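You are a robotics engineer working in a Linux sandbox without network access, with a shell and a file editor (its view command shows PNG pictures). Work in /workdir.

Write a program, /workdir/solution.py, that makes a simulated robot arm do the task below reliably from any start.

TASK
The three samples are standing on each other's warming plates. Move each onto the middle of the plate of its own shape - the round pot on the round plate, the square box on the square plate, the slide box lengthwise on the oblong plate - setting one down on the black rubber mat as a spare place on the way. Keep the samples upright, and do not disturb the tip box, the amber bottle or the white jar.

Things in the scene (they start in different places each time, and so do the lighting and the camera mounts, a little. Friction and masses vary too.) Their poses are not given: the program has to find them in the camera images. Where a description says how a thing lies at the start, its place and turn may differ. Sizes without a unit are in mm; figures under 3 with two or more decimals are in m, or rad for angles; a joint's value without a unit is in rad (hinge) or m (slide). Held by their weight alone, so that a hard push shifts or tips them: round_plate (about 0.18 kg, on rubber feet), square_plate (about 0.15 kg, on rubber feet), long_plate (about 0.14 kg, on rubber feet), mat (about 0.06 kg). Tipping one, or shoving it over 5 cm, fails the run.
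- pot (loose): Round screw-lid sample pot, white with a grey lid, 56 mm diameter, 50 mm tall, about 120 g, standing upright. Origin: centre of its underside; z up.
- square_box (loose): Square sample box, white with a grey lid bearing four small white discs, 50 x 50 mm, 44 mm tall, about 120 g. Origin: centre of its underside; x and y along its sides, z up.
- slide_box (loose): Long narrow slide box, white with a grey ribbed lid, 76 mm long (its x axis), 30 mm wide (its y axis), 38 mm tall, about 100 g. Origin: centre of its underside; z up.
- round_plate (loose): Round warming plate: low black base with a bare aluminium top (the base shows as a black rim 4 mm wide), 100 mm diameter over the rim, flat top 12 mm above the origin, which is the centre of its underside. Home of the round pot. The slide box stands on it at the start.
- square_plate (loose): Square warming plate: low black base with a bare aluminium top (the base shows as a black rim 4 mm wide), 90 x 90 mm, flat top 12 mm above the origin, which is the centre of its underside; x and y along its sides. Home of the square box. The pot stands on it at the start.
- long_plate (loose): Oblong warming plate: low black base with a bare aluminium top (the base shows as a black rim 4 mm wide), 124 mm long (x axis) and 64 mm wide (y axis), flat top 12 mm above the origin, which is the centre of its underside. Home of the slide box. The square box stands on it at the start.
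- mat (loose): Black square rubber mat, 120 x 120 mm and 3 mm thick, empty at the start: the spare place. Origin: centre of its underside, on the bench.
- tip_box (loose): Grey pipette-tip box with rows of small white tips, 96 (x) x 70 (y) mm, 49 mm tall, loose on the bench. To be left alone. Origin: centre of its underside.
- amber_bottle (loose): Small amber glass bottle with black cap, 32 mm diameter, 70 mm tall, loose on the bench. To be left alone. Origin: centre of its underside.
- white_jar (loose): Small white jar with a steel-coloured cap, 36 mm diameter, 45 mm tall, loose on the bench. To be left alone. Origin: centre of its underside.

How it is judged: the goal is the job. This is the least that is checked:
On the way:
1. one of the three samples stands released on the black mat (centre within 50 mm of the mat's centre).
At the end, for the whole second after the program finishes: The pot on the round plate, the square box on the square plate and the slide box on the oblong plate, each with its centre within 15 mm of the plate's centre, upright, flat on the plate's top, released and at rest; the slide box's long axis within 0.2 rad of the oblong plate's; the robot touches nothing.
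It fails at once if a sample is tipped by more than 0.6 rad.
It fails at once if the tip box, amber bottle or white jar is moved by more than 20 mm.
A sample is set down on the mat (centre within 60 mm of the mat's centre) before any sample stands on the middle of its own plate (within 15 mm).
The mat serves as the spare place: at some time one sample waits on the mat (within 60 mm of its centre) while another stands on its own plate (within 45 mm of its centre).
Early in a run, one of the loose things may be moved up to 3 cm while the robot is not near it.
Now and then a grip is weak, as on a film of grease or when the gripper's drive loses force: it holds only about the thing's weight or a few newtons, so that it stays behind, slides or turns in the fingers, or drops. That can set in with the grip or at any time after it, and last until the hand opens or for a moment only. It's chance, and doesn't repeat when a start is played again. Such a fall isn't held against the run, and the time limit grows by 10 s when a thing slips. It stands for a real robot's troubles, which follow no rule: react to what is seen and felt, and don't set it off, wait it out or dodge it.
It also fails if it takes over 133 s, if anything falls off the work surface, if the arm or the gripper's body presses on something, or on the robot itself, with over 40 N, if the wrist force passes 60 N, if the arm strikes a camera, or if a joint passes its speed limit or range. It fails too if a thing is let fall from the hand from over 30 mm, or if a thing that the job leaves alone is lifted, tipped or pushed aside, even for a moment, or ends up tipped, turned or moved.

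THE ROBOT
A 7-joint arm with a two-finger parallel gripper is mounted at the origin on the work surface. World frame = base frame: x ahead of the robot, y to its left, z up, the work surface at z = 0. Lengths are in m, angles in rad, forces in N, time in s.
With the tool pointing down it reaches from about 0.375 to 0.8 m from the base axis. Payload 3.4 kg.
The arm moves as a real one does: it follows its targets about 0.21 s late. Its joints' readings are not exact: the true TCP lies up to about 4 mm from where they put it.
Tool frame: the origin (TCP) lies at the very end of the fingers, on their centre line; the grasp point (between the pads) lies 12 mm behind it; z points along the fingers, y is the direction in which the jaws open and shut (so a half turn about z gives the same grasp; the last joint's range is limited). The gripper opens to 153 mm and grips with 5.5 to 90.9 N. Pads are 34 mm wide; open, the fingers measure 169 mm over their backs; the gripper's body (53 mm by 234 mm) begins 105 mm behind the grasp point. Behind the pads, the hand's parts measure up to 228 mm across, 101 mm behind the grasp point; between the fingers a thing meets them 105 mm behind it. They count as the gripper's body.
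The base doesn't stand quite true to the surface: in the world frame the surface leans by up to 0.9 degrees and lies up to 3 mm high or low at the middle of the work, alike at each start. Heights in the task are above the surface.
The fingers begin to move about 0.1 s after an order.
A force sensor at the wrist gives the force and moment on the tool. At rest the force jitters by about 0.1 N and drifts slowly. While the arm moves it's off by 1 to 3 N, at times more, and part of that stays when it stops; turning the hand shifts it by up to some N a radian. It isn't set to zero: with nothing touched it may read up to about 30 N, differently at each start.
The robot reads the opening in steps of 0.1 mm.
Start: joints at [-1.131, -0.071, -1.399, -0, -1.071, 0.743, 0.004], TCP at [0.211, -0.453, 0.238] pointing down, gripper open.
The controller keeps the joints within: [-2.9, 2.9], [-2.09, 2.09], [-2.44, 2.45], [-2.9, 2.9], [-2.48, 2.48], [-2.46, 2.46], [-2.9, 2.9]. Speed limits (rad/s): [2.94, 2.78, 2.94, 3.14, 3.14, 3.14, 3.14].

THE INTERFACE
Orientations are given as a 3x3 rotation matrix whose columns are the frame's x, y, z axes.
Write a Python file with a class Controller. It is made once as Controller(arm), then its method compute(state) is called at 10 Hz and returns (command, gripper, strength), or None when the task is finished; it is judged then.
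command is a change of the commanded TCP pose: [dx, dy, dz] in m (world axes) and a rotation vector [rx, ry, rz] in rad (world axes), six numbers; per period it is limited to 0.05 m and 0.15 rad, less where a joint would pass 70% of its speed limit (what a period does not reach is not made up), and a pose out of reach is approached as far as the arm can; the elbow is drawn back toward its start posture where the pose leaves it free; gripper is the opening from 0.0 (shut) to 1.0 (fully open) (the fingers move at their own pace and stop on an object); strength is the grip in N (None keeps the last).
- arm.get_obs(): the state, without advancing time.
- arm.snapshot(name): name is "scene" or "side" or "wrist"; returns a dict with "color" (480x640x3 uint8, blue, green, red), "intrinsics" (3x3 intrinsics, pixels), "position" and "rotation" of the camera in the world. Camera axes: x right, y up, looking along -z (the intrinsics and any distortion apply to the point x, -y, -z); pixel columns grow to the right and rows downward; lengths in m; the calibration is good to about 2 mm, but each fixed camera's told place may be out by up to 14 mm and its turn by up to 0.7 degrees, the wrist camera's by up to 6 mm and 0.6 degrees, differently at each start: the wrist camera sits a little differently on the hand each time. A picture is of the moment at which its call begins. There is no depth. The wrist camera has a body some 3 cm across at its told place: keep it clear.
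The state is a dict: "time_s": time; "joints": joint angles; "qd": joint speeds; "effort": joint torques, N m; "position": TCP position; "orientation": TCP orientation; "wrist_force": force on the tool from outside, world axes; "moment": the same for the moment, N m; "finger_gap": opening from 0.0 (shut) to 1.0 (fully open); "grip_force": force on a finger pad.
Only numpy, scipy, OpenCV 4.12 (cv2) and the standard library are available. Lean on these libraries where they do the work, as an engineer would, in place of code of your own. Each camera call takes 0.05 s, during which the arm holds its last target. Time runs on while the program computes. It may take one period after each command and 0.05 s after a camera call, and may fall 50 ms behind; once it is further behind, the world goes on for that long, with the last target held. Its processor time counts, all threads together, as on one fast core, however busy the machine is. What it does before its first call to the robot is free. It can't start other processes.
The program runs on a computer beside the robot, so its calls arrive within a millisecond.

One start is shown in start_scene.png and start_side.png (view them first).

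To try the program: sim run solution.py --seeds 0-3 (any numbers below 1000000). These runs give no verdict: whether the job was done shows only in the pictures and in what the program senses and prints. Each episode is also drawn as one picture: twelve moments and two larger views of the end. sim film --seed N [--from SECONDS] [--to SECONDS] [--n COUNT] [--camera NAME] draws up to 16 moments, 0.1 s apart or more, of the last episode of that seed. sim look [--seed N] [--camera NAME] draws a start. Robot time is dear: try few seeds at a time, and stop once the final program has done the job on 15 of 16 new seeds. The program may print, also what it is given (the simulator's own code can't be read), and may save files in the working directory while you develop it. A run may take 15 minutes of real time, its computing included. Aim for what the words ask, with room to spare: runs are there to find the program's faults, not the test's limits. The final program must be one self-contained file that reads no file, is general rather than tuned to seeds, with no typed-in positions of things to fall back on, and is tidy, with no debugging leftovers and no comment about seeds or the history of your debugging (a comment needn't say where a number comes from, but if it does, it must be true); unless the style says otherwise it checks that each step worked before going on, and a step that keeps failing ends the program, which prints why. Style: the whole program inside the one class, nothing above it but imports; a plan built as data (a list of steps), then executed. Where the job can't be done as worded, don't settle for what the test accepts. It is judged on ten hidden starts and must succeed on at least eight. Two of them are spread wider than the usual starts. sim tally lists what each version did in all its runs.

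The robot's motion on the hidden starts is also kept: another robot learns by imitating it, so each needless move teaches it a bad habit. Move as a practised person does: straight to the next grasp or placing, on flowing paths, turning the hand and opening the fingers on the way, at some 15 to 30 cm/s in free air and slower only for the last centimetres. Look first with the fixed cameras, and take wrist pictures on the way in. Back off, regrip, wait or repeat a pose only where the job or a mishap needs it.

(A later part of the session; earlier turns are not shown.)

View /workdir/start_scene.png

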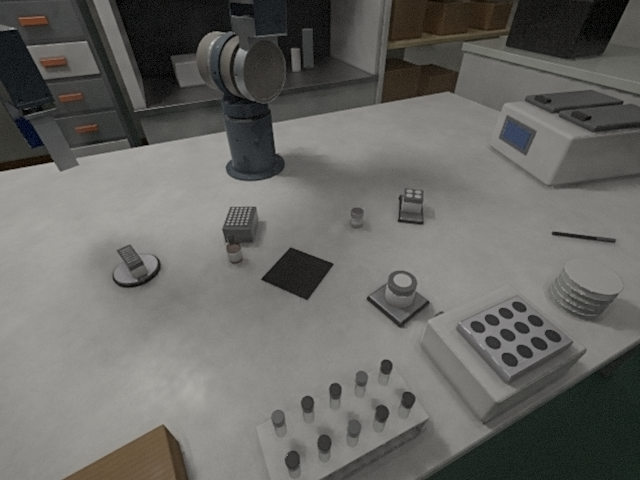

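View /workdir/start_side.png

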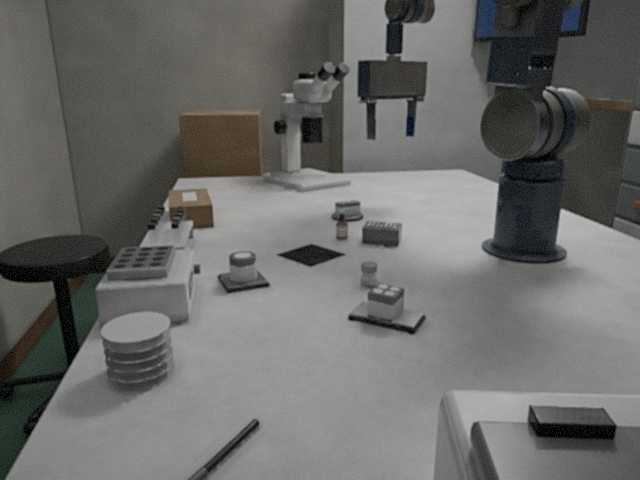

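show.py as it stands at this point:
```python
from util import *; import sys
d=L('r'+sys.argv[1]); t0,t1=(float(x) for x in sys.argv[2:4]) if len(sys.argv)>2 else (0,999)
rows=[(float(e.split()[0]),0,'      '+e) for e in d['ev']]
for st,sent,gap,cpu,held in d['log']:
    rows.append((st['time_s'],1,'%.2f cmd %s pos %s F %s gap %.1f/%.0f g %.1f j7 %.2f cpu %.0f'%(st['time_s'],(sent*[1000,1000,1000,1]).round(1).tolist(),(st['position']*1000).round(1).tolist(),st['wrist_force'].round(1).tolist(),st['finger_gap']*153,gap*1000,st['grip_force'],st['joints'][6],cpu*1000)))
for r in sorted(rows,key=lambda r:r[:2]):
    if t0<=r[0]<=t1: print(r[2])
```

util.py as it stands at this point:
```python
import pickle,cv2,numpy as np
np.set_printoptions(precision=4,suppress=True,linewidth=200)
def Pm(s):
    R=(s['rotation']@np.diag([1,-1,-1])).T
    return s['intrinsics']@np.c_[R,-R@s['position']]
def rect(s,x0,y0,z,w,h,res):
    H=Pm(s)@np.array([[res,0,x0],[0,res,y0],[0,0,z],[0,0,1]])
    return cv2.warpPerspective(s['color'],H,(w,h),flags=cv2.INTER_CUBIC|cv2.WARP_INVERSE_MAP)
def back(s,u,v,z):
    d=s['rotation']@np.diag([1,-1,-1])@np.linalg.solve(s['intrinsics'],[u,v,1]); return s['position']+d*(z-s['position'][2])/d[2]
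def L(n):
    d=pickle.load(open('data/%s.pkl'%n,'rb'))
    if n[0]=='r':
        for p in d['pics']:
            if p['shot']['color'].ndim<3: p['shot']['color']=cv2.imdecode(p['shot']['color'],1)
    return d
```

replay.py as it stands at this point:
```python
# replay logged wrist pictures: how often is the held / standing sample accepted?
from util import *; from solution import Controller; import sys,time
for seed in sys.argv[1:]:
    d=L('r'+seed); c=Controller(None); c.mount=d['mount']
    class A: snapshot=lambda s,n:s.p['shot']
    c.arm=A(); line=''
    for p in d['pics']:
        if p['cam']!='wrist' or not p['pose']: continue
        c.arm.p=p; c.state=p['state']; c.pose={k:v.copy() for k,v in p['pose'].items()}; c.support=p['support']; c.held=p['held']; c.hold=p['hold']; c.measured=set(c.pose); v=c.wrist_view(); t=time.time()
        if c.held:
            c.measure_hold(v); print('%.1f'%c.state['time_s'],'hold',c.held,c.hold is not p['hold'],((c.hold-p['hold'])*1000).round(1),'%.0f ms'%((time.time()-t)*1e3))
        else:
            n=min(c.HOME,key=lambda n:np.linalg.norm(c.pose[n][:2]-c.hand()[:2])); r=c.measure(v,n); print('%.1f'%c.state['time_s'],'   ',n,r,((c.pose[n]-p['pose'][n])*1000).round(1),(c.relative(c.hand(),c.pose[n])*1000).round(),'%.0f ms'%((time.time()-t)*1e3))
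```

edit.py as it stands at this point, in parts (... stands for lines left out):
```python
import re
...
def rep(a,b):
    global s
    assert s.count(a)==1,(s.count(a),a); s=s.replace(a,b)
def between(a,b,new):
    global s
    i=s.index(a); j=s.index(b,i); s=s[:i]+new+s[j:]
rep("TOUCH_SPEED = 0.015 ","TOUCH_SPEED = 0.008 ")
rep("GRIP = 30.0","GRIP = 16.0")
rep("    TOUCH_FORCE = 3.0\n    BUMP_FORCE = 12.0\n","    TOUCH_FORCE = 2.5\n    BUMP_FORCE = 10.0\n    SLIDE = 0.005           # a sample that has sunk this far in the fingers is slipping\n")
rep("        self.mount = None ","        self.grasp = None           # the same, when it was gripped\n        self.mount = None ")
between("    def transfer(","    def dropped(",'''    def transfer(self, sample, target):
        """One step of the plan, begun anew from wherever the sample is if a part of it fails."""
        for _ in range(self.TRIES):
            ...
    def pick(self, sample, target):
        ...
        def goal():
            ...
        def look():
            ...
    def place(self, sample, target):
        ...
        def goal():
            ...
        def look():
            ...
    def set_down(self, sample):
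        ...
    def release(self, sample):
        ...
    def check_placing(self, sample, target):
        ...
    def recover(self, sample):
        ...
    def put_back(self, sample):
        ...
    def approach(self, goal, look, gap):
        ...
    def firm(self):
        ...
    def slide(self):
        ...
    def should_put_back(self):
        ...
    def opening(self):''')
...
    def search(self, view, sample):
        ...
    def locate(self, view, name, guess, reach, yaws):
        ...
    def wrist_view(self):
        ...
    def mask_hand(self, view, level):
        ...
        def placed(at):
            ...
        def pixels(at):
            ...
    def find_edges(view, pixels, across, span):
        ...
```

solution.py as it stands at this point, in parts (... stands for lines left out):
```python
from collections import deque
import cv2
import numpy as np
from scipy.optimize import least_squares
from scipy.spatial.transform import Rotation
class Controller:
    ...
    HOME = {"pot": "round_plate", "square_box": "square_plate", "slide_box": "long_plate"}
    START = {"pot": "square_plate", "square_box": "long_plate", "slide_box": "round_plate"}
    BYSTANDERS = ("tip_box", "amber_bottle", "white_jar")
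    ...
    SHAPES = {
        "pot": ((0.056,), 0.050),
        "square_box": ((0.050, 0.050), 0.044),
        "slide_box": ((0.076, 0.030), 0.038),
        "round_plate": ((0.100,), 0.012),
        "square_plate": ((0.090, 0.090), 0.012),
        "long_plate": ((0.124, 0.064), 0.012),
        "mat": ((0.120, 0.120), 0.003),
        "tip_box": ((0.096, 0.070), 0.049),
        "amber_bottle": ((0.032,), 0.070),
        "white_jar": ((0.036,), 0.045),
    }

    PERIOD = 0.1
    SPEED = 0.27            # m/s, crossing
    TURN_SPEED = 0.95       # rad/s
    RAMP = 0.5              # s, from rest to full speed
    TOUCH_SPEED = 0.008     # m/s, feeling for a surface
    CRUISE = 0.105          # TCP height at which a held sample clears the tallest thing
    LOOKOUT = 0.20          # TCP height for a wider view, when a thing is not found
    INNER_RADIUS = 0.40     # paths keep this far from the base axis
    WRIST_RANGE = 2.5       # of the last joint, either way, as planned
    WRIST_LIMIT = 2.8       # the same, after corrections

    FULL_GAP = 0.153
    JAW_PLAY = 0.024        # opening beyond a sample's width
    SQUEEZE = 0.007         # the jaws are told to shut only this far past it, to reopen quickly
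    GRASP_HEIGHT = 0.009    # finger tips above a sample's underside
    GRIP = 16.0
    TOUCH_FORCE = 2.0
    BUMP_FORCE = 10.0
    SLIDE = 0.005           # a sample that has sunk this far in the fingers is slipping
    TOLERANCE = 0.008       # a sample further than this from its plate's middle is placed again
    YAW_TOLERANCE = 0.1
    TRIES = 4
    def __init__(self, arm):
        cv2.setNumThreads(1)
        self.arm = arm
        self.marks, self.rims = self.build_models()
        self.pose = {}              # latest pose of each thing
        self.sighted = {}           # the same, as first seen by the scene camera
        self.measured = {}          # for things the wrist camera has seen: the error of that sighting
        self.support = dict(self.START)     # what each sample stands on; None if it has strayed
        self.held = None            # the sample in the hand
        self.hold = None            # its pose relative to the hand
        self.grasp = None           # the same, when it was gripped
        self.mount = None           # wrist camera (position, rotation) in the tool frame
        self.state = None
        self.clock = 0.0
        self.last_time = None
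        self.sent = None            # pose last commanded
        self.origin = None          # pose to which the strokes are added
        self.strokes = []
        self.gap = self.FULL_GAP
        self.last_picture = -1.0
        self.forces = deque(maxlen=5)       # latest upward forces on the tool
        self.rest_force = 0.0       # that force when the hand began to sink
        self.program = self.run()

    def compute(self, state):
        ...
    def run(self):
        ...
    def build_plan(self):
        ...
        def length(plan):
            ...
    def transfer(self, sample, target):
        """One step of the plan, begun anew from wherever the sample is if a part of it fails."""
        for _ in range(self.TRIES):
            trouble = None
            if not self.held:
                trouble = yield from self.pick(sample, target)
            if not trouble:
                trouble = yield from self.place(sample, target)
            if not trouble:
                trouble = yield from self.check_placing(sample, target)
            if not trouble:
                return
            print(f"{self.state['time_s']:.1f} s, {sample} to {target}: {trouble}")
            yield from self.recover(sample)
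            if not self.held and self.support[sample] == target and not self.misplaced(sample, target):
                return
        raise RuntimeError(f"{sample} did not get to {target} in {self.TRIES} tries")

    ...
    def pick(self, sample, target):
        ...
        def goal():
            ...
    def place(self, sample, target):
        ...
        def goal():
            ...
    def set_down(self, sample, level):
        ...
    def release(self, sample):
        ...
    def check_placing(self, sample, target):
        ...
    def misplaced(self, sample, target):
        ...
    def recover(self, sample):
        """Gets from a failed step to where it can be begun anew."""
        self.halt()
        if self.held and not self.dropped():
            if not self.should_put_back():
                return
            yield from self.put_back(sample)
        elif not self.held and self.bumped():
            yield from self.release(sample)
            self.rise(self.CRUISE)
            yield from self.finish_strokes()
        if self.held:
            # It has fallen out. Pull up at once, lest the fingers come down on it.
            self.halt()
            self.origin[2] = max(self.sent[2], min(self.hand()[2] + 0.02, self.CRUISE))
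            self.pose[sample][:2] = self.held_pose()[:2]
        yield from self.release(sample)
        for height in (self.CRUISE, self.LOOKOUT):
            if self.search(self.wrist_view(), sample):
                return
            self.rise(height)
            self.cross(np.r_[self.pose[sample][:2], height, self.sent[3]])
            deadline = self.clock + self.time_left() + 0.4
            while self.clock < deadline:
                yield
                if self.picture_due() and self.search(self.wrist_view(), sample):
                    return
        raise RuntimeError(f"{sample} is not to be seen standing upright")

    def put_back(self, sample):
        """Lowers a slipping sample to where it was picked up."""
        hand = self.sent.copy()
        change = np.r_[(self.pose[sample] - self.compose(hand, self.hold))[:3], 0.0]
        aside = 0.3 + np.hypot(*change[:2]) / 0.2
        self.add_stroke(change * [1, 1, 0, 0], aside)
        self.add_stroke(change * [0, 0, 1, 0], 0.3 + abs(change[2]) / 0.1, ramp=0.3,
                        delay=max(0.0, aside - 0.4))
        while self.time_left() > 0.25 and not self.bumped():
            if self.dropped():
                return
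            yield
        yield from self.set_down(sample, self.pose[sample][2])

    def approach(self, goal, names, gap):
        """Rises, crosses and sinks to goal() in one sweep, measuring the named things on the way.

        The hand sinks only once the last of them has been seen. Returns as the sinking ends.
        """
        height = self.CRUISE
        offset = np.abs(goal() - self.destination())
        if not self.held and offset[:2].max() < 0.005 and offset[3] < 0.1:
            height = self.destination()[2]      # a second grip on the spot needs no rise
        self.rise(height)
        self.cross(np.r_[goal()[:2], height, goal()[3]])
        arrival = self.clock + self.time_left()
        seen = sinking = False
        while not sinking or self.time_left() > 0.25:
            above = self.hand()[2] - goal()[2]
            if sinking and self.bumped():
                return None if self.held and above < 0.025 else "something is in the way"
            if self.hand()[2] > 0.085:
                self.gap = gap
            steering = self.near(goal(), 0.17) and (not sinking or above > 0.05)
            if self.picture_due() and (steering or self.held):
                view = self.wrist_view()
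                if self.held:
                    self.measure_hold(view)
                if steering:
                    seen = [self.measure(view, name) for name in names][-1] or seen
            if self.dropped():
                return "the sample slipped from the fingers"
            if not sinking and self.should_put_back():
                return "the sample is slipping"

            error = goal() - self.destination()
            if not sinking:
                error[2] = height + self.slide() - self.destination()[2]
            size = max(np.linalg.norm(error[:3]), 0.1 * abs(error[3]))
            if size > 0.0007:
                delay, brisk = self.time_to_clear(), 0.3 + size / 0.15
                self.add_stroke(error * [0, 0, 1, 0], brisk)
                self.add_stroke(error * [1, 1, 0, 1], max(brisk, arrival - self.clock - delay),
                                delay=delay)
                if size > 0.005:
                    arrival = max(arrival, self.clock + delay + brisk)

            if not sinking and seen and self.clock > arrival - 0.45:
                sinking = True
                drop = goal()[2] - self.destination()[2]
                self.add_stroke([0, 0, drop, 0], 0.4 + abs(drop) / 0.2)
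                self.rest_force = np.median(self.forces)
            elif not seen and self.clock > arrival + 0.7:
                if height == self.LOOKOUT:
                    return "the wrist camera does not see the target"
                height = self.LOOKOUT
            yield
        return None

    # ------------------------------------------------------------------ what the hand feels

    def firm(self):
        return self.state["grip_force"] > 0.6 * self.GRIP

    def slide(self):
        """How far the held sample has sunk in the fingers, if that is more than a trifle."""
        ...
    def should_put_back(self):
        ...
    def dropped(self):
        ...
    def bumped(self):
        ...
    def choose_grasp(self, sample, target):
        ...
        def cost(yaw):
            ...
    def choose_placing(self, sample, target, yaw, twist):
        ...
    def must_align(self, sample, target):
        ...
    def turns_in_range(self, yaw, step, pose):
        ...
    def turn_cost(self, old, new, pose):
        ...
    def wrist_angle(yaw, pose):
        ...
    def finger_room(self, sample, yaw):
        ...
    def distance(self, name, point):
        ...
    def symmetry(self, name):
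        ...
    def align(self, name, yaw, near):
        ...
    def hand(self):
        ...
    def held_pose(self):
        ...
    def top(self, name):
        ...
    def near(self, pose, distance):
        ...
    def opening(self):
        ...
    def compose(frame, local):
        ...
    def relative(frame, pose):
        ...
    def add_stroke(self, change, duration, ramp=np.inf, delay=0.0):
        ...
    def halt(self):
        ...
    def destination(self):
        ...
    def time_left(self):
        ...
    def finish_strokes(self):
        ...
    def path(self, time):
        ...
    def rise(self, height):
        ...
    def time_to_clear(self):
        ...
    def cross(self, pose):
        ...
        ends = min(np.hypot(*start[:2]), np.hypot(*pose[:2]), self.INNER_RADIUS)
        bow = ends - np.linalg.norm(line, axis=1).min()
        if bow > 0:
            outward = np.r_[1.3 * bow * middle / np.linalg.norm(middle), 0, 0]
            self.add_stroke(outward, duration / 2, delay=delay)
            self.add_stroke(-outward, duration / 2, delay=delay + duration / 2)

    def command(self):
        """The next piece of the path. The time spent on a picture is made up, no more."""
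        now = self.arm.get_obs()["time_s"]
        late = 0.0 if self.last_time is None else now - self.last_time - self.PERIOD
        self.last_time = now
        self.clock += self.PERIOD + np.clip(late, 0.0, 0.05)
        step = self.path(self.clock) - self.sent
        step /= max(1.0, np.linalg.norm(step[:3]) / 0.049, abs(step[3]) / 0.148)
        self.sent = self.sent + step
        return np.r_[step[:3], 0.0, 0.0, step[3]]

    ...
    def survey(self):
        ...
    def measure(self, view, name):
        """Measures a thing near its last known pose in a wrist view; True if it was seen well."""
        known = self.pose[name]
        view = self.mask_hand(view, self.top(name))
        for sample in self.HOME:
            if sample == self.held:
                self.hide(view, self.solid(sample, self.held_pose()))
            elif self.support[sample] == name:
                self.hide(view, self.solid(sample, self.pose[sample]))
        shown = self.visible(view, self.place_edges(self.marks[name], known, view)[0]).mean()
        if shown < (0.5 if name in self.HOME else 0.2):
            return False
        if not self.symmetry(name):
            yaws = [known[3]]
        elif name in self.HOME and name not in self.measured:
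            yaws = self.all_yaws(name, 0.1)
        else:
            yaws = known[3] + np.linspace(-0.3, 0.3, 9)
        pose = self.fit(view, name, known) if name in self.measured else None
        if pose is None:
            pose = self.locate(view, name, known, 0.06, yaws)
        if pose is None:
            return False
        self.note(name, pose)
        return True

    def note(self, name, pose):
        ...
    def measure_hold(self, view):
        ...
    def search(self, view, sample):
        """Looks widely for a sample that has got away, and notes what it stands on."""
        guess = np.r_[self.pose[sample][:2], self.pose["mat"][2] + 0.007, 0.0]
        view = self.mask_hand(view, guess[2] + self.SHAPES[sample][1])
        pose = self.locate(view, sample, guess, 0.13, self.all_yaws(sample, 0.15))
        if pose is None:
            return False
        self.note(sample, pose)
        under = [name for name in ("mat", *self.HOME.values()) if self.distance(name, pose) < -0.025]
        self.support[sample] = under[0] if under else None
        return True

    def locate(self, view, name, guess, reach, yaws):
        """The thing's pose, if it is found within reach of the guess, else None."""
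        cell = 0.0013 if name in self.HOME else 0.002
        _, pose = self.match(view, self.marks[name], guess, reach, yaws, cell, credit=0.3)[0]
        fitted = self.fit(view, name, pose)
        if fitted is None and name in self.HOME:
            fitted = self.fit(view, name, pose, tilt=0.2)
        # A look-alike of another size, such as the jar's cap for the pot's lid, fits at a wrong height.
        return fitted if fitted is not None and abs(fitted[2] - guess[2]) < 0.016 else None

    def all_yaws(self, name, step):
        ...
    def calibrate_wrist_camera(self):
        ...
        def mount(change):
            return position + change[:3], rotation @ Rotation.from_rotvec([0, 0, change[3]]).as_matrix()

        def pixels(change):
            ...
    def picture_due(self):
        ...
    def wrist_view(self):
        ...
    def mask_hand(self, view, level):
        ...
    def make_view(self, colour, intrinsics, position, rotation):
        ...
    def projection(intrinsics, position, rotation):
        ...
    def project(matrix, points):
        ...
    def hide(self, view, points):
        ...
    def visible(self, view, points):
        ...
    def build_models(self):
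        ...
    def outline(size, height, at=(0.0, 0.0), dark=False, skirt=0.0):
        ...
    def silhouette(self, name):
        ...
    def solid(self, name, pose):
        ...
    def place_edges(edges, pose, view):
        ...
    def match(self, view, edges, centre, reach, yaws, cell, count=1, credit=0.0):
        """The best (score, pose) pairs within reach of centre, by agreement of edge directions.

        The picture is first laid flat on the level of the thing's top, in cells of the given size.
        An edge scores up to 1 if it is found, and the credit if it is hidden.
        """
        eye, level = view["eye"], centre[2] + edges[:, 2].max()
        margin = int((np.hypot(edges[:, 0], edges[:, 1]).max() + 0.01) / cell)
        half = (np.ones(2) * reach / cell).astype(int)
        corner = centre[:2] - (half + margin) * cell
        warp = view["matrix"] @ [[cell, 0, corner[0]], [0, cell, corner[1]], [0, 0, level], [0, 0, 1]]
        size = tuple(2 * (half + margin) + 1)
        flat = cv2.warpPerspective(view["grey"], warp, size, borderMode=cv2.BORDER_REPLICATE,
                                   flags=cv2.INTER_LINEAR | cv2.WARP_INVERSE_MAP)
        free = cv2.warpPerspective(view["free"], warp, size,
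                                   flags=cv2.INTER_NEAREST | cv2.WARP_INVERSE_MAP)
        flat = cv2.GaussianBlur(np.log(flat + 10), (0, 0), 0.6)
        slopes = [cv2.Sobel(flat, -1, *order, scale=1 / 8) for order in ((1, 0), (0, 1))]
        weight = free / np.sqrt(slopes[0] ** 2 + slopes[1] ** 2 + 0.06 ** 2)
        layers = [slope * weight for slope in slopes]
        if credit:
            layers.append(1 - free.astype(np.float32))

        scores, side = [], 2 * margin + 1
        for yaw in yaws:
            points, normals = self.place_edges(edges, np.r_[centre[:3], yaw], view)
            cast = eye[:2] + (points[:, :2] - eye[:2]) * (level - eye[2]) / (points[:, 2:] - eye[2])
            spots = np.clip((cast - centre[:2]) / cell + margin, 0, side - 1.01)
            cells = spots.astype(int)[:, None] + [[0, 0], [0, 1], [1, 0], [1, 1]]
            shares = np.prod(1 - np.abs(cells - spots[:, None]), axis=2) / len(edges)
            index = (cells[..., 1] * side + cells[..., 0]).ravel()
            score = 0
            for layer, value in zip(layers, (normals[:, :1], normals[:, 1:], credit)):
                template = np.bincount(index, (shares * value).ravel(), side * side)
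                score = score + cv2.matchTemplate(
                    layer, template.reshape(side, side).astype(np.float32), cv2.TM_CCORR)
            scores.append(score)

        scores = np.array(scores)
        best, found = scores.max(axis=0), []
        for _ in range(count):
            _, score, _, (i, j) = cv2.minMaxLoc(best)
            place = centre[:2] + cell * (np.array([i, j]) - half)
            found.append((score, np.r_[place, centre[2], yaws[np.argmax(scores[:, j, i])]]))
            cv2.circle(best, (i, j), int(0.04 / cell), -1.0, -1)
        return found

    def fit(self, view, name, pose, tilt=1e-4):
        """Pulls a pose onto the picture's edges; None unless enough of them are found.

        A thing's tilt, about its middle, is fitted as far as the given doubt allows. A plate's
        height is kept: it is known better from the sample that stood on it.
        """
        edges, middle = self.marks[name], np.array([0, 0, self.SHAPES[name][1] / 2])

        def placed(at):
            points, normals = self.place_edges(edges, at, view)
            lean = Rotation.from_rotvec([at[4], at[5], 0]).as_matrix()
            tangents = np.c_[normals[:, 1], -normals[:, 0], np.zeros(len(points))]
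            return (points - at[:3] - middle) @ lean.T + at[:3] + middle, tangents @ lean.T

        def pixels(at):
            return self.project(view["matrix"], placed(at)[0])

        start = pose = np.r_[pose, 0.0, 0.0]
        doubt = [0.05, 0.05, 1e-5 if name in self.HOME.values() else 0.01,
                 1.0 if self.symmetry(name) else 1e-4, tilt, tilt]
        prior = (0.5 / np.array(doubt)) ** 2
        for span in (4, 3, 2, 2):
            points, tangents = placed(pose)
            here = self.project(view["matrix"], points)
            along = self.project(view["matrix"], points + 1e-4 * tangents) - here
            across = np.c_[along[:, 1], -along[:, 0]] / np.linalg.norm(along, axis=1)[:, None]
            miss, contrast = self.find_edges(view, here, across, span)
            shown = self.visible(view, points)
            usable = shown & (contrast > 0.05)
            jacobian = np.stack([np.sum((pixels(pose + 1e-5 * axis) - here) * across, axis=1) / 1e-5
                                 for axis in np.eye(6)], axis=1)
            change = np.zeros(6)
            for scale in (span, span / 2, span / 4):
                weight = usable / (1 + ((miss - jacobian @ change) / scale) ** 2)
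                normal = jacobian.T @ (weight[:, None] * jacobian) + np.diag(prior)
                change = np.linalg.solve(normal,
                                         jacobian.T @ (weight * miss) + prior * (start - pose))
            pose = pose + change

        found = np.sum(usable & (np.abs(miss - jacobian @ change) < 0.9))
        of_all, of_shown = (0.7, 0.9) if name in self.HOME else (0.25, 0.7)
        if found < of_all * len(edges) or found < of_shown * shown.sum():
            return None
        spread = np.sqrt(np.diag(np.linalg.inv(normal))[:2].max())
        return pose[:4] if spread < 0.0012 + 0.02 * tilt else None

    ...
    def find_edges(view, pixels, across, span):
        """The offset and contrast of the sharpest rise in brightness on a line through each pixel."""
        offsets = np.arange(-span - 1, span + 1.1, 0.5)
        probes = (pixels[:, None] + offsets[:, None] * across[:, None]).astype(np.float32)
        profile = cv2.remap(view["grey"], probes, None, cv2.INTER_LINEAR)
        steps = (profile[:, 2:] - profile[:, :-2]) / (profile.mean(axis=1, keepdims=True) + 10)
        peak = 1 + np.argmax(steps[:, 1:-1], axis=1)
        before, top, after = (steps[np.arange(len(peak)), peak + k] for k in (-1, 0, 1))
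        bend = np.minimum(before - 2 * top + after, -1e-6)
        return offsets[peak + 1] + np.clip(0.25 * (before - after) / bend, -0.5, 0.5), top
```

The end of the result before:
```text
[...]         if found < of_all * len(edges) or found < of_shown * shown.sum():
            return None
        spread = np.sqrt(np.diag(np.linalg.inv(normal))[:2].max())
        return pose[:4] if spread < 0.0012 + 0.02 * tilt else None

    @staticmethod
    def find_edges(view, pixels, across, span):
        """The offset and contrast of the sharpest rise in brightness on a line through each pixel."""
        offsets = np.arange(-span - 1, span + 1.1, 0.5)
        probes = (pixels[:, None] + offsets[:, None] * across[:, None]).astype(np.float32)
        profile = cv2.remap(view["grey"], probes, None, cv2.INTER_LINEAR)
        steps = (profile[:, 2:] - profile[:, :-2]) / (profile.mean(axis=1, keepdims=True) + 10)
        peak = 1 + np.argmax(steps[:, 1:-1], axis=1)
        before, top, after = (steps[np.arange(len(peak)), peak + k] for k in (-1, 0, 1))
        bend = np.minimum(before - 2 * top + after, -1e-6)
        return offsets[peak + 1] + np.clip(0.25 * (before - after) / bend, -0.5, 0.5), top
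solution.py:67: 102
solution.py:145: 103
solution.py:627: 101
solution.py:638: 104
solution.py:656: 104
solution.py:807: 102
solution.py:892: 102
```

```bash
cd /workdir; python3 show.py 107 24.3 28.6; cat > stat.py.txt <<'E'
from util import *; import sys
for s in sys.argv[1:]:
    d=L('r'+s); T=np.array([l[0]['time_s'] for l in d['log']]); P=np.array([l[0]['position'] for l in d['log']]); J=np.array([l[0]['joints'][6] for l in d['log']])
    V=np.linalg.norm(np.diff(P,axis=0),axis=1)/np.diff(T)
    low=P[:,2]<0.04; idx=np.flatnonzero(np.diff(low.astype(int))); out=[]
    for a,b in zip(idx[1::2],idx[2::2]):
        p=P[a:b+2]; xy=p[:,:2]; l=np.linalg.norm(np.diff(xy,axis=0),axis=1).sum(); k=np.argmax(p[:,2]); hi=np.flatnonzero(p[:-1,2]>0.09)
        off=lambda q,z:np.interp(z,np.maximum.accumulate(q[:,2]),np.linalg.norm(q[:,:2]-q[0,:2],axis=1))*1000
        out.append('%.0fcm x%.2f vmin%.0f o%.0f/%.0f'%(l*100,l/max(np.linalg.norm(xy[-1]-xy[0]),1e-3),100*V[a:b+1][hi].min() if len(hi) else 0,off(p,.085),off(p[::-1],.085)))
    ev=d['ev']; print(s,'vmax %.2f rmin %.3f j7 %.2f cpu %.0f holdfail %d/%d'%(V.max(),np.hypot(P[:,0],P[:,1]).min(),abs(J).max(),1e3*max(l[3] for l in d['log'][1:]),sum('hold False' in e for e in ev),sum(' hold ' in e for e in ev))); print('   ',' | '.join(out))
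E
python3 stat.py.txt 100 101 102 103 104 105 106 107
```

View /workdir/pics/film_56_107.png

```text
24.30 cmd [372.2, -356.8, 9.1, 3.6] pos [371.3, -355.8, 23.6] F [-0.3, 8.1, 2.7] gap 54.0/54 g 0.0 j7 -1.23 cpu 1
24.40 cmd [372.2, -356.8, 9.1, 3.6] pos [371.1, -355.7, 15.0] F [1.0, 8.6, 2.8] gap 54.0/23 g 0.0 j7 -1.23 cpu 1
24.50 cmd [372.2, -356.8, 9.1, 3.6] pos [372.0, -356.7, 12.2] F [-0.1, 7.9, 3.4] gap 54.0/23 g 0.0 j7 -1.23 cpu 1
24.60 cmd [372.2, -356.8, 9.1, 3.6] pos [373.1, -357.7, 11.9] F [-0.1, 7.6, 3.9] gap 40.3/23 g 0.0 j7 -1.23 cpu 1
      24.70 hold True [0.09, -0.76, -10.49, -3.14]
24.70 cmd [372.2, -356.8, 14.0, 3.6] pos [373.3, -358.0, 11.8] F [-1.7, 9.5, 15.4] gap 30.0/23 g 16.0 j7 -1.23 cpu 13
24.85 cmd [372.2, -356.8, 28.7, 3.6] pos [373.3, -358.0, 11.8] F [-2.2, 10.1, 15.5] gap 30.0/23 g 16.0 j7 -1.23 cpu 1
      24.95 hold True [0.17, -0.78, -11.24, -3.14]
24.95 cmd [372.6, -357.1, 25.8, 3.6] pos [373.1, -357.8, 12.2] F [0.5, 7.3, 3.2] gap 30.0/23 g 4.2 j7 -1.23 cpu 17
25.10 cmd [373.0, -357.5, 19.1, 3.6] pos [372.2, -356.9, 21.5] F [-0.8, 9.3, 3.8] gap 30.0/23 g 4.0 j7 -1.23 cpu 1
25.20 cmd [373.0, -357.5, 13.3, 3.6] pos [374.3, -359.0, 26.7] F [0.1, 7.7, 4.6] gap 30.0/23 g 4.0 j7 -1.23 cpu 1
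25.30 cmd [373.0, -357.5, 11.3, 3.6] pos [374.2, -359.0, 25.5] F [0.4, 6.7, 4.4] gap 30.0/23 g 4.0 j7 -1.23 cpu 2
25.40 cmd [373.0, -357.5, 10.5, 3.6] pos [373.7, -358.6, 20.3] F [-0.2, 6.2, 3.5] gap 30.0/23 g 4.0 j7 -1.23 cpu 1
25.50 cmd [373.0, -357.5, 9.6, 3.6] pos [372.5, -357.4, 14.8] F [-0.3, 7.4, 4.1] gap 30.0/23 g 4.0 j7 -1.23 cpu 1
25.60 cmd [373.0, -357.5, 8.7, 3.6] pos [372.2, -357.1, 12.1] F [0.4, 7.5, 4.2] gap 30.0/23 g 4.0 j7 -1.23 cpu 1
25.70 cmd [373.0, -357.5, 7.8, 3.6] pos [372.3, -357.2, 11.1] F [-0.6, 8.6, 4.2] gap 30.0/23 g 4.0 j7 -1.23 cpu 1
25.80 cmd [373.0, -357.5, 6.9, 3.6] pos [372.9, -357.7, 10.5] F [-0.3, 8.6, 4.6] gap 30.0/23 g 4.0 j7 -1.23 cpu 1
25.90 cmd [373.0, -357.5, 6.0, 3.6] pos [373.1, -357.9, 9.6] F [-0.6, 8.7, 4.0] gap 30.0/23 g 4.0 j7 -1.23 cpu 1
26.00 cmd [373.0, -357.5, 5.1, 3.6] pos [373.1, -357.9, 8.6] F [-0.7, 8.8, 4.6] gap 30.0/23 g 4.0 j7 -1.23 cpu 1
26.10 cmd [373.0, -357.5, 4.2, 3.6] pos [373.1, -357.9, 7.6] F [-0.4, 8.4, 4.1] gap 30.0/23 g 4.0 j7 -1.23 cpu 1
26.20 cmd [373.0, -357.5, 3.6, 3.6] pos [373.1, -357.9, 6.7] F [-0.6, 9.0, 4.3] gap 30.0/23 g 4.0 j7 -1.23 cpu 1
26.30 cmd [373.0, -357.5, 3.6, 3.6] pos [373.1, -357.9, 5.8] F [-0.6, 8.7, 4.3] gap 30.0/23 g 4.0 j7 -1.23 cpu 1
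26.40 cmd [373.0, -357.5, 3.6, 3.6] pos [373.1, -357.9, 5.0] F [-0.3, 8.2, 4.3] gap 30.0/23 g 4.0 j7 -1.23 cpu 1
26.50 cmd [373.0, -357.5, 3.6, 3.6] pos [373.1, -357.9, 4.5] F [-0.3, 8.5, 4.2] gap 30.0/23 g 4.0 j7 -1.23 cpu 1
26.60 cmd [373.0, -357.5, 3.6, 3.6] pos [373.1, -357.9, 4.4] F [-0.4, 8.5, 4.3] gap 30.0/23 g 4.0 j7 -1.23 cpu 1
      26.70 release slide_box [372.61, -357.32, 0.36, 0.47]
26.70 cmd [373.0, -357.5, 4.4, 3.6] pos [373.1, -357.9, 4.4] F [-0.6, 8.5, 4.5] gap 30.0/54 g 4.0 j7 -1.23 cpu 1
26.80 cmd [373.0, -357.5, 4.4, 3.6] pos [373.1, -358.0, 4.3] F [-0.2, 8.7, 4.3] gap 30.0/54 g 4.0 j7 -1.23 cpu 1
      26.90 release slide_box [372.61, -357.32, 0.36, 0.47]
      26.90 search slide_box False [372.61, -357.32, 0.36, 0.47]
26.90 cmd [373.0, -357.5, 9.1, 3.6] pos [373.3, -358.1, 4.4] F [-0.1, 7.8, 3.9] gap 43.7/54 g 0.0 j7 -1.23 cpu 104
27.05 cmd [373.0, -357.5, 23.5, 3.6] pos [373.3, -358.1, 4.4] F [-0.1, 7.9, 3.8] gap 53.6/54 g 0.0 j7 -1.23 cpu 1
      27.15 search slide_box False [372.61, -357.32, 0.36, 0.47]
27.15 cmd [373.0, -357.5, 60.3, 3.6] pos [372.6, -357.5, 6.0] F [0.0, 8.1, 3.7] gap 54.0/54 g 0.0 j7 -1.23 cpu 122
27.30 cmd [372.8, -357.4, 84.3, 3.6] pos [372.4, -357.3, 17.8] F [0.0, 6.9, 2.1] gap 54.0/54 g 0.0 j7 -1.23 cpu 1
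      27.40 search slide_box True [372.42, -357.11, 0.69, 0.47]
27.40 cmd [372.6, -357.3, 103.2, 3.6] pos [371.7, -356.6, 35.2] F [0.6, 8.4, 1.6] gap 54.0/54 g 0.0 j7 -1.23 cpu 123
27.55 cmd [372.5, -357.2, 105.0, 3.6] pos [375.7, -360.5, 71.9] F [0.7, 8.1, 4.6] gap 54.0/54 g 0.0 j7 -1.23 cpu 1
      27.65 meas mat True [372.4, -356.57, -2.02, 0.2] hand [375.64, -360.45, 89.07, 3.61]
      27.65 meas slide_box True [372.38, -356.59, 0.85, 0.47] hand [375.64, -360.45, 89.07, 3.61]
27.65 cmd [372.4, -357.1, 102.0, 3.6] pos [375.6, -360.5, 89.1] F [0.8, 8.5, 6.5] gap 54.0/54 g 0.0 j7 -1.23 cpu 23
27.80 cmd [372.4, -357.1, 92.6, 3.6] pos [374.2, -359.1, 101.2] F [-0.2, 8.2, 4.6] gap 54.0/54 g 0.0 j7 -1.23 cpu 1
      27.90 meas mat True [372.32, -356.4, -2.05, 0.2] hand [373.2, -358.11, 101.81, 3.61]
      27.90 meas slide_box True [372.34, -356.48, 0.91, 0.47] hand [373.2, -358.11, 101.81, 3.61]
27.90 cmd [372.4, -357.1, 65.6, 3.6] pos [373.2, -358.1, 101.8] F [-0.3, 7.8, 4.5] gap 54.0/54 g 0.0 j7 -1.23 cpu 16
28.05 cmd [372.4, -357.1, 44.1, 3.6] pos [372.3, -357.3, 96.0] F [-0.8, 7.5, 4.7] gap 54.0/54 g 0.0 j7 -1.23 cpu 1
      28.15 meas mat True [372.44, -356.56, -1.99, 0.2] hand [373.7, -358.65, 84.32, 3.61]
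      28.15 meas slide_box True [372.4, -356.65, 0.71, 0.47] hand [373.7, -358.65, 84.32, 3.61]
28.15 cmd [372.4, -357.1, 19.3, 3.6] pos [373.7, -358.6, 84.3] F [-0.1, 6.6, 5.6] gap 54.0/54 g 0.0 j7 -1.23 cpu 14
28.30 cmd [372.4, -357.1, 11.6, 3.6] pos [371.1, -356.2, 55.5] F [-0.5, 8.6, 4.0] gap 54.0/54 g 0.0 j7 -1.23 cpu 1
28.40 cmd [372.4, -357.1, 9.9, 3.6] pos [371.3, -356.4, 38.1] F [0.1, 7.8, 3.5] gap 54.0/54 g 0.0 j7 -1.23 cpu 1
28.50 cmd [372.4, -357.1, 9.8, 3.6] pos [371.1, -356.2, 23.7] F [-0.2, 7.7, 2.3] gap 54.0/54 g 0.0 j7 -1.23 cpu 1
28.60 cmd [372.4, -357.1, 9.8, 3.6] pos [371.1, -356.1, 15.5] F [0.0, 7.7, 3.0] gap 54.0/23 g 0.0 j7 -1.23 cpu 1
100 vmax 0.28 rmin 0.452 j7 0.57 cpu 95 holdfail 0/34
    20cm x1.04 vmin16 o16/4 | 25cm x1.03 vmin2 o9/4 | 22cm x1.04 vmin15 o12/5 | 49cm x1.03 vmin1 o13/4 | 28cm x1.02 vmin3 o6/4 | 25cm x1.04 vmin2 o15/4 | 40cm x1.02 vmin11 o14/4
101 vmax 0.27 rmin 0.481 j7 1.04 cpu 83 holdfail 0/40
    28cm x1.04 vmin14 o10/4 | 57cm x1.01 vmin16 o11/5 | 32cm x1.01 vmin14 o10/3 | 52cm x1.01 vmin17 o9/6 | 21cm x1.02 vmin13 o8/5 | 57cm x1.01 vmin1 o10/4 | 77cm x1.01 vmin14 o11/4
102 vmax 0.28 rmin 0.421 j7 1.07 cpu 90 holdfail 31/31
    29cm x1.04 vmin11 o12/7 | 22cm x1.01 vmin8 o5/3 | 17cm x1.04 vmin12 o7/6 | 20cm x1.07 vmin1 o4/4 | 26cm x1.03 vmin12 o18/2 | 23cm x1.05 vmin1 o4/4 | 21cm x1.04 vmin13 o13/7
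103 vmax 0.28 rmin 0.479 j7 1.45 cpu 71 holdfail 0/40
    32cm x1.05 vmin5 o9/5 | 20cm x1.02 vmin8 o8/6 | 46cm x1.01 vmin15 o11/3 | 73cm x1.01 vmin15 o7/4 | 28cm x1.02 vmin14 o7/6 | 20cm x1.03 vmin12 o15/1 | 44cm x1.01 vmin13 o13/4
104 vmax 0.28 rmin 0.476 j7 0.52 cpu 77 holdfail 0/31
    20cm x1.05 vmin11 o11/4 | 16cm x1.05 vmin3 o9/5 | 23cm x1.03 vmin15 o13/2 | 39cm x1.01 vmin5 o6/5 | 17cm x1.04 vmin14 o12/4 | 15cm x1.02 vmin15 o17/2 | 26cm x1.02 vmin2 o9/4
105 vmax 0.28 rmin 0.500 j7 1.14 cpu 96 holdfail 0/42
    38cm x1.01 vmin6 o8/5 | 47cm x1.08 vmin3 o14/7 | 82cm x1.01 vmin14 o8/1 | 65cm x1.01 vmin14 o9/5 | 22cm x1.02 vmin14 o9/5 | 44cm x1.02 vmin5 o8/4 | 29cm x1.03 vmin15 o17/4
106 vmax 0.28 rmin 0.425 j7 1.21 cpu 88 holdfail 1/49
    60cm x1.04 vmin11 o9/2 | 16cm x1.03 vmin17 o18/7 | 52cm x1.01 vmin14 o8/5 | 30cm x1.03 vmin16 o14/4 | 40cm x1.02 vmin2 o8/4 | 17cm x1.05 vmin7 o11/4 | 53cm x1.01 vmin13 o15/1
107 vmax 0.28 rmin 0.456 j7 1.23 cpu 123 holdfail 0/52
    59cm x1.01 vmin1 o7/5 | 33cm x1.02 vmin14 o14/5 | 27cm x1.02 vmin13 o13/2 | 27cm x1.02 vmin14 o10/5 | 46cm x1.01 vmin15 o7/7 | 33cm x1.02 vmin4 o10/4 | 2cm x15.92 vmin2 o6/3 | 77cm x1.01 vmin16 o13/3
```

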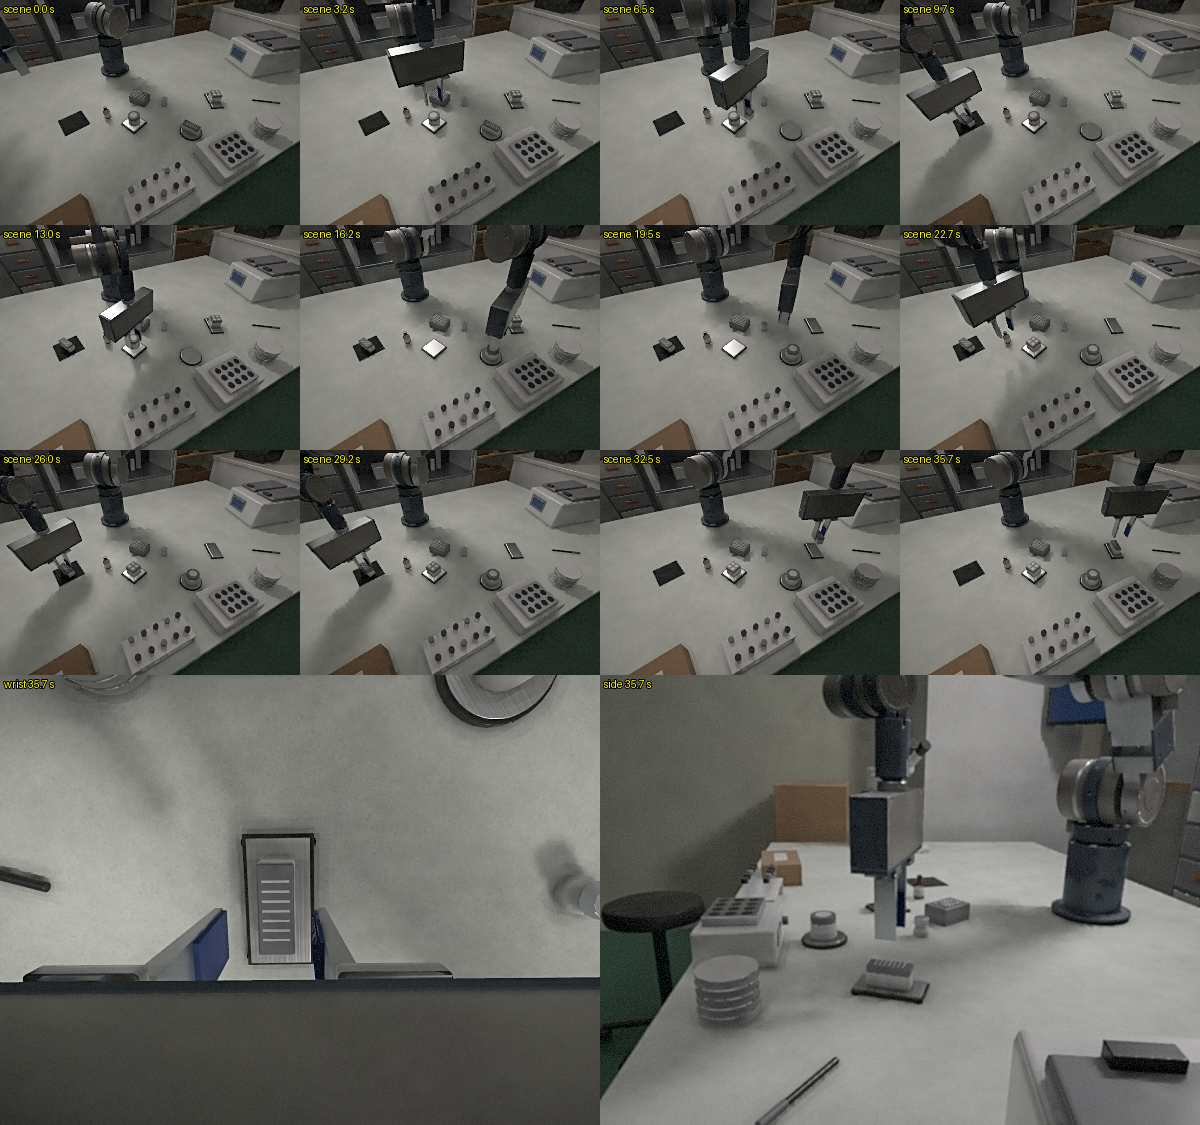

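```bash
cd /workdir; cat > edit6.py <<'E'
exec(open('edit.py').read().split('rep("TOUCH_SPEED')[0])
between("    CRUISE = 0.105 ","    LOOKOUT",'''    CARRY = 0.105           # TCP height at which a held sample clears the tallest thing
    CRUISE = 0.13           # TCP height of the empty hand, from which it sees its goal early
    HOVER = 0.085           # the TCP sinks no lower than this before the goal has been seen
''')
rep("min(self.hand()[2] + 0.02, self.CRUISE))","min(self.hand()[2] + 0.02, self.CARRY))")
between('''        The hand sinks only once the last''',"    # ------------------------------------------------------------------ what the hand feels",'''        The hand sinks all the way only once the last of them has been seen. Returns as the
        sinking ends.
        """
        height = self.CARRY if self.held else self.CRUISE
        offset = np.abs(goal() - self.destination())
        if not self.held and offset[:2].max() < 0.005 and offset[3] < 0.1:
            height = self.destination()[2]      # a second grip on the spot needs no rise
        self.rise(height)
        self.cross(np.r_[goal()[:2], height, goal()[3]])
        arrival = self.clock + self.time_left()
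        seen = sinking = False
        while not sinking or self.time_left() > 0.25:
            above = self.hand()[2] - goal()[2]
            if sinking and self.bumped():
                return None if self.held and above < 0.025 else "something is in the way"
            if self.hand()[2] > 0.075:
                self.gap = gap

            arriving = self.clock > arrival - 0.45
            steering = self.near(goal(), 0.17) and (not sinking or above > 0.05)
            if (steering or self.held) and (self.picture_due() or arriving and not seen):
                view = self.wrist_view()
                if self.held:
                    self.measure_hold(view)
                if steering:
                    seen = [self.measure(view, name) for name in names][-1] or seen
            if self.dropped():
                return "the sample slipped from the fingers"
            if not sinking and self.should_put_back():
                return "the sample is slipping"

            if arriving and not seen:
                if self.clock > arrival + 2.5:
                    return "the wrist camera does not see the goal"
                height = self.LOOKOUT if self.clock > arrival + 0.8 else min(height, self.HOVER)
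            aim = goal()
            if not sinking:
                aim[2] = height + self.slide()
            arrival = self.steer(aim, arrival)
            if seen and not sinking and self.clock > arrival - 0.45:
                sinking = True
                drop = goal()[2] - self.destination()[2]
                self.add_stroke([0, 0, drop, 0], 0.4 + abs(drop) / 0.2)
                self.rest_force = np.median(self.forces)
            yield
        return None

''')
rep('''    def command(self):''','''    def steer(self, aim, arrival):
        """Bends the path to end at aim. Returns the time of arrival, later if the bend is large."""
        error = aim - self.destination()
        if abs(error[2]) > 0.0007:
            self.add_stroke(error * [0, 0, 1, 0], 0.35 + abs(error[2]) / 0.15)
        size = max(np.hypot(*error[:2]), 0.1 * abs(error[3]))
        if size > 0.0007:
            delay, brisk = self.time_to_clear(), 0.3 + size / 0.15
            self.add_stroke(error * [1, 1, 0, 1], max(brisk, arrival - self.clock - delay),
                            delay=delay)
            if size > 0.005:
                return max(arrival, self.clock + delay + brisk)
        return arrival

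    def command(self):''')
rep('''        hand = self.sent.copy()
        change = np.r_[(self.pose[sample] - self.compose(hand, self.hold))[:3], 0.0]
''','''        change = self.pose[sample] + [0, 0, 0.002, 0] - self.compose(self.sent, self.hold)
''')
rep('''        pose = self.locate(view, sample, guess, 0.13, self.all_yaws(sample, 0.15))
''','''        pose = self.fit(view, sample, self.pose[sample])
        if pose is None:
            pose = self.locate(view, sample, guess, 0.13, self.all_yaws(sample, 0.15))
''')
rep("(0.7, 0.9) if name","(0.5, 0.9) if name")
rep("if shown < (0.5 if name in self.HOME else 0.2):","if shown < (0.4 if name in self.HOME else 0.2):")
# line lengths
rep("        self.measured = {}          # for things the wrist camera has seen: the error of that sighting\n","        self.measured = {}          # that sighting's error, once the wrist camera has seen it\n")
rep('''            if not self.held and self.support[sample] == target and not self.misplaced(sample, target):
''','''            landed = not self.held and self.support[sample] == target
            if landed and not self.misplaced(sample, target):
''')
rep('''        under = [name for name in ("mat", *self.HOME.values()) if self.distance(name, pose) < -0.025]
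''','''        places = ("mat", *self.HOME.values())
        under = [name for name in places if self.distance(name, pose) < -0.025]
''')
rep("# A look-alike of another size, such as the jar's cap for the pot's lid, fits at a wrong height.","# A look-alike of another size (the jar's cap for the pot's lid) fits at a wrong height.")
rep('''            return position + change[:3], rotation @ Rotation.from_rotvec([0, 0, change[3]]).as_matrix()
''','''            roll = Rotation.from_rotvec([0, 0, change[3]]).as_matrix()
            return position + change[:3], rotation @ roll
''')
rep('''        warp = view["matrix"] @ [[cell, 0, corner[0]], [0, cell, corner[1]], [0, 0, level], [0, 0, 1]]
''','''        plane = np.array([[cell, 0, corner[0]], [0, cell, corner[1]], [0, 0, level], [0, 0, 1]])
        warp = view["matrix"] @ plane
''')
rep("The offset and contrast of the sharpest rise in brightness on a line through each pixel.","Offset and contrast of the sharpest rise in brightness on a line through each pixel.")
open('solution.py','w').write(s)
E
python3 edit6.py; awk 'length>100{print FNR": "length}' solution.py; python3 replay.py 102 | grep hold | awk '{print $3,$4}' | sort | uniq -c
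cat > t5.py <<'E'
# stress: locate every sample from disturbed guesses in logged pictures; count wrong answers
from util import *; from solution import Controller; import sys
rng=np.random.default_rng(0); tot={}
for seed in sys.argv[1:]:
    d=L('r'+seed); c=Controller(None); c.mount=d['mount']
    class A: snapshot=lambda s,n:s.p['shot']
    c.arm=A(); W=[p for p in d['pics'] if p['cam']=='wrist' and p['pose']]
    truth={}
    for p in W:
        for n,q in p['fits']: truth[n,p['support'].get(n)]=q
    for p in W:
        if p['state']['time_s']<4: continue
        c.arm.p=p; c.state=p['state']; c.support=p['support']; c.held=p['held']; c.hold=p['hold']; v=c.wrist_view()
        for n in list(c.HOME)+list(c.HOME.values())+['mat']:
            q=truth.get((n,p['support'].get(n)))
            if n==c.held or q is None or not c.near(q,.17): continue
            c.pose={k:x.copy() for k,x in p['pose'].items()}; c.sighted=c.pose.copy(); c.measured={k:np.zeros(3) for k in c.pose if k!=n}
            c.pose[n]=q+np.r_[rng.uniform(-.035,.035,2),rng.uniform(-.004,.004),rng.uniform(-.1,.1)]
            t=tot.setdefault(n,[0,0,0]); t[0]+=1
            if c.measure(v,n):
                t[1]+=1; e=c.pose[n]-q; e[3]=c.align(n,e[3],0)
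                if np.hypot(*e[:2])>.006 or abs(e[3])>.08 or abs(e[2])>.008: t[2]+=1; print(seed,'%.1f'%p['state']['time_s'],n,(e*1000).round(1),(c.relative(c.hand(),q)*1000).round())
print(tot)
E
python3 t5.py 100 101 102 103 104 105 106 107
```

```text
      8 pot False
      6 slide_box False
      1 slide_box True
     16 square_box False
100 17.0 square_plate [-4.5 -5.8  1.7 -1.8] [  -67.  -127.  -110. -2341.]
103 10.5 mat [  4.7   0.9 -12.5   0.1] [  49.  -92. -107. -545.]
{'long_plate': [132, 98, 0], 'mat': [193, 154, 1], 'square_box': [109, 57, 0], 'slide_box': [110, 71, 0], 'round_plate': [163, 131, 0], 'pot': [102, 63, 0], 'square_plate': [158, 107, 1]}
```

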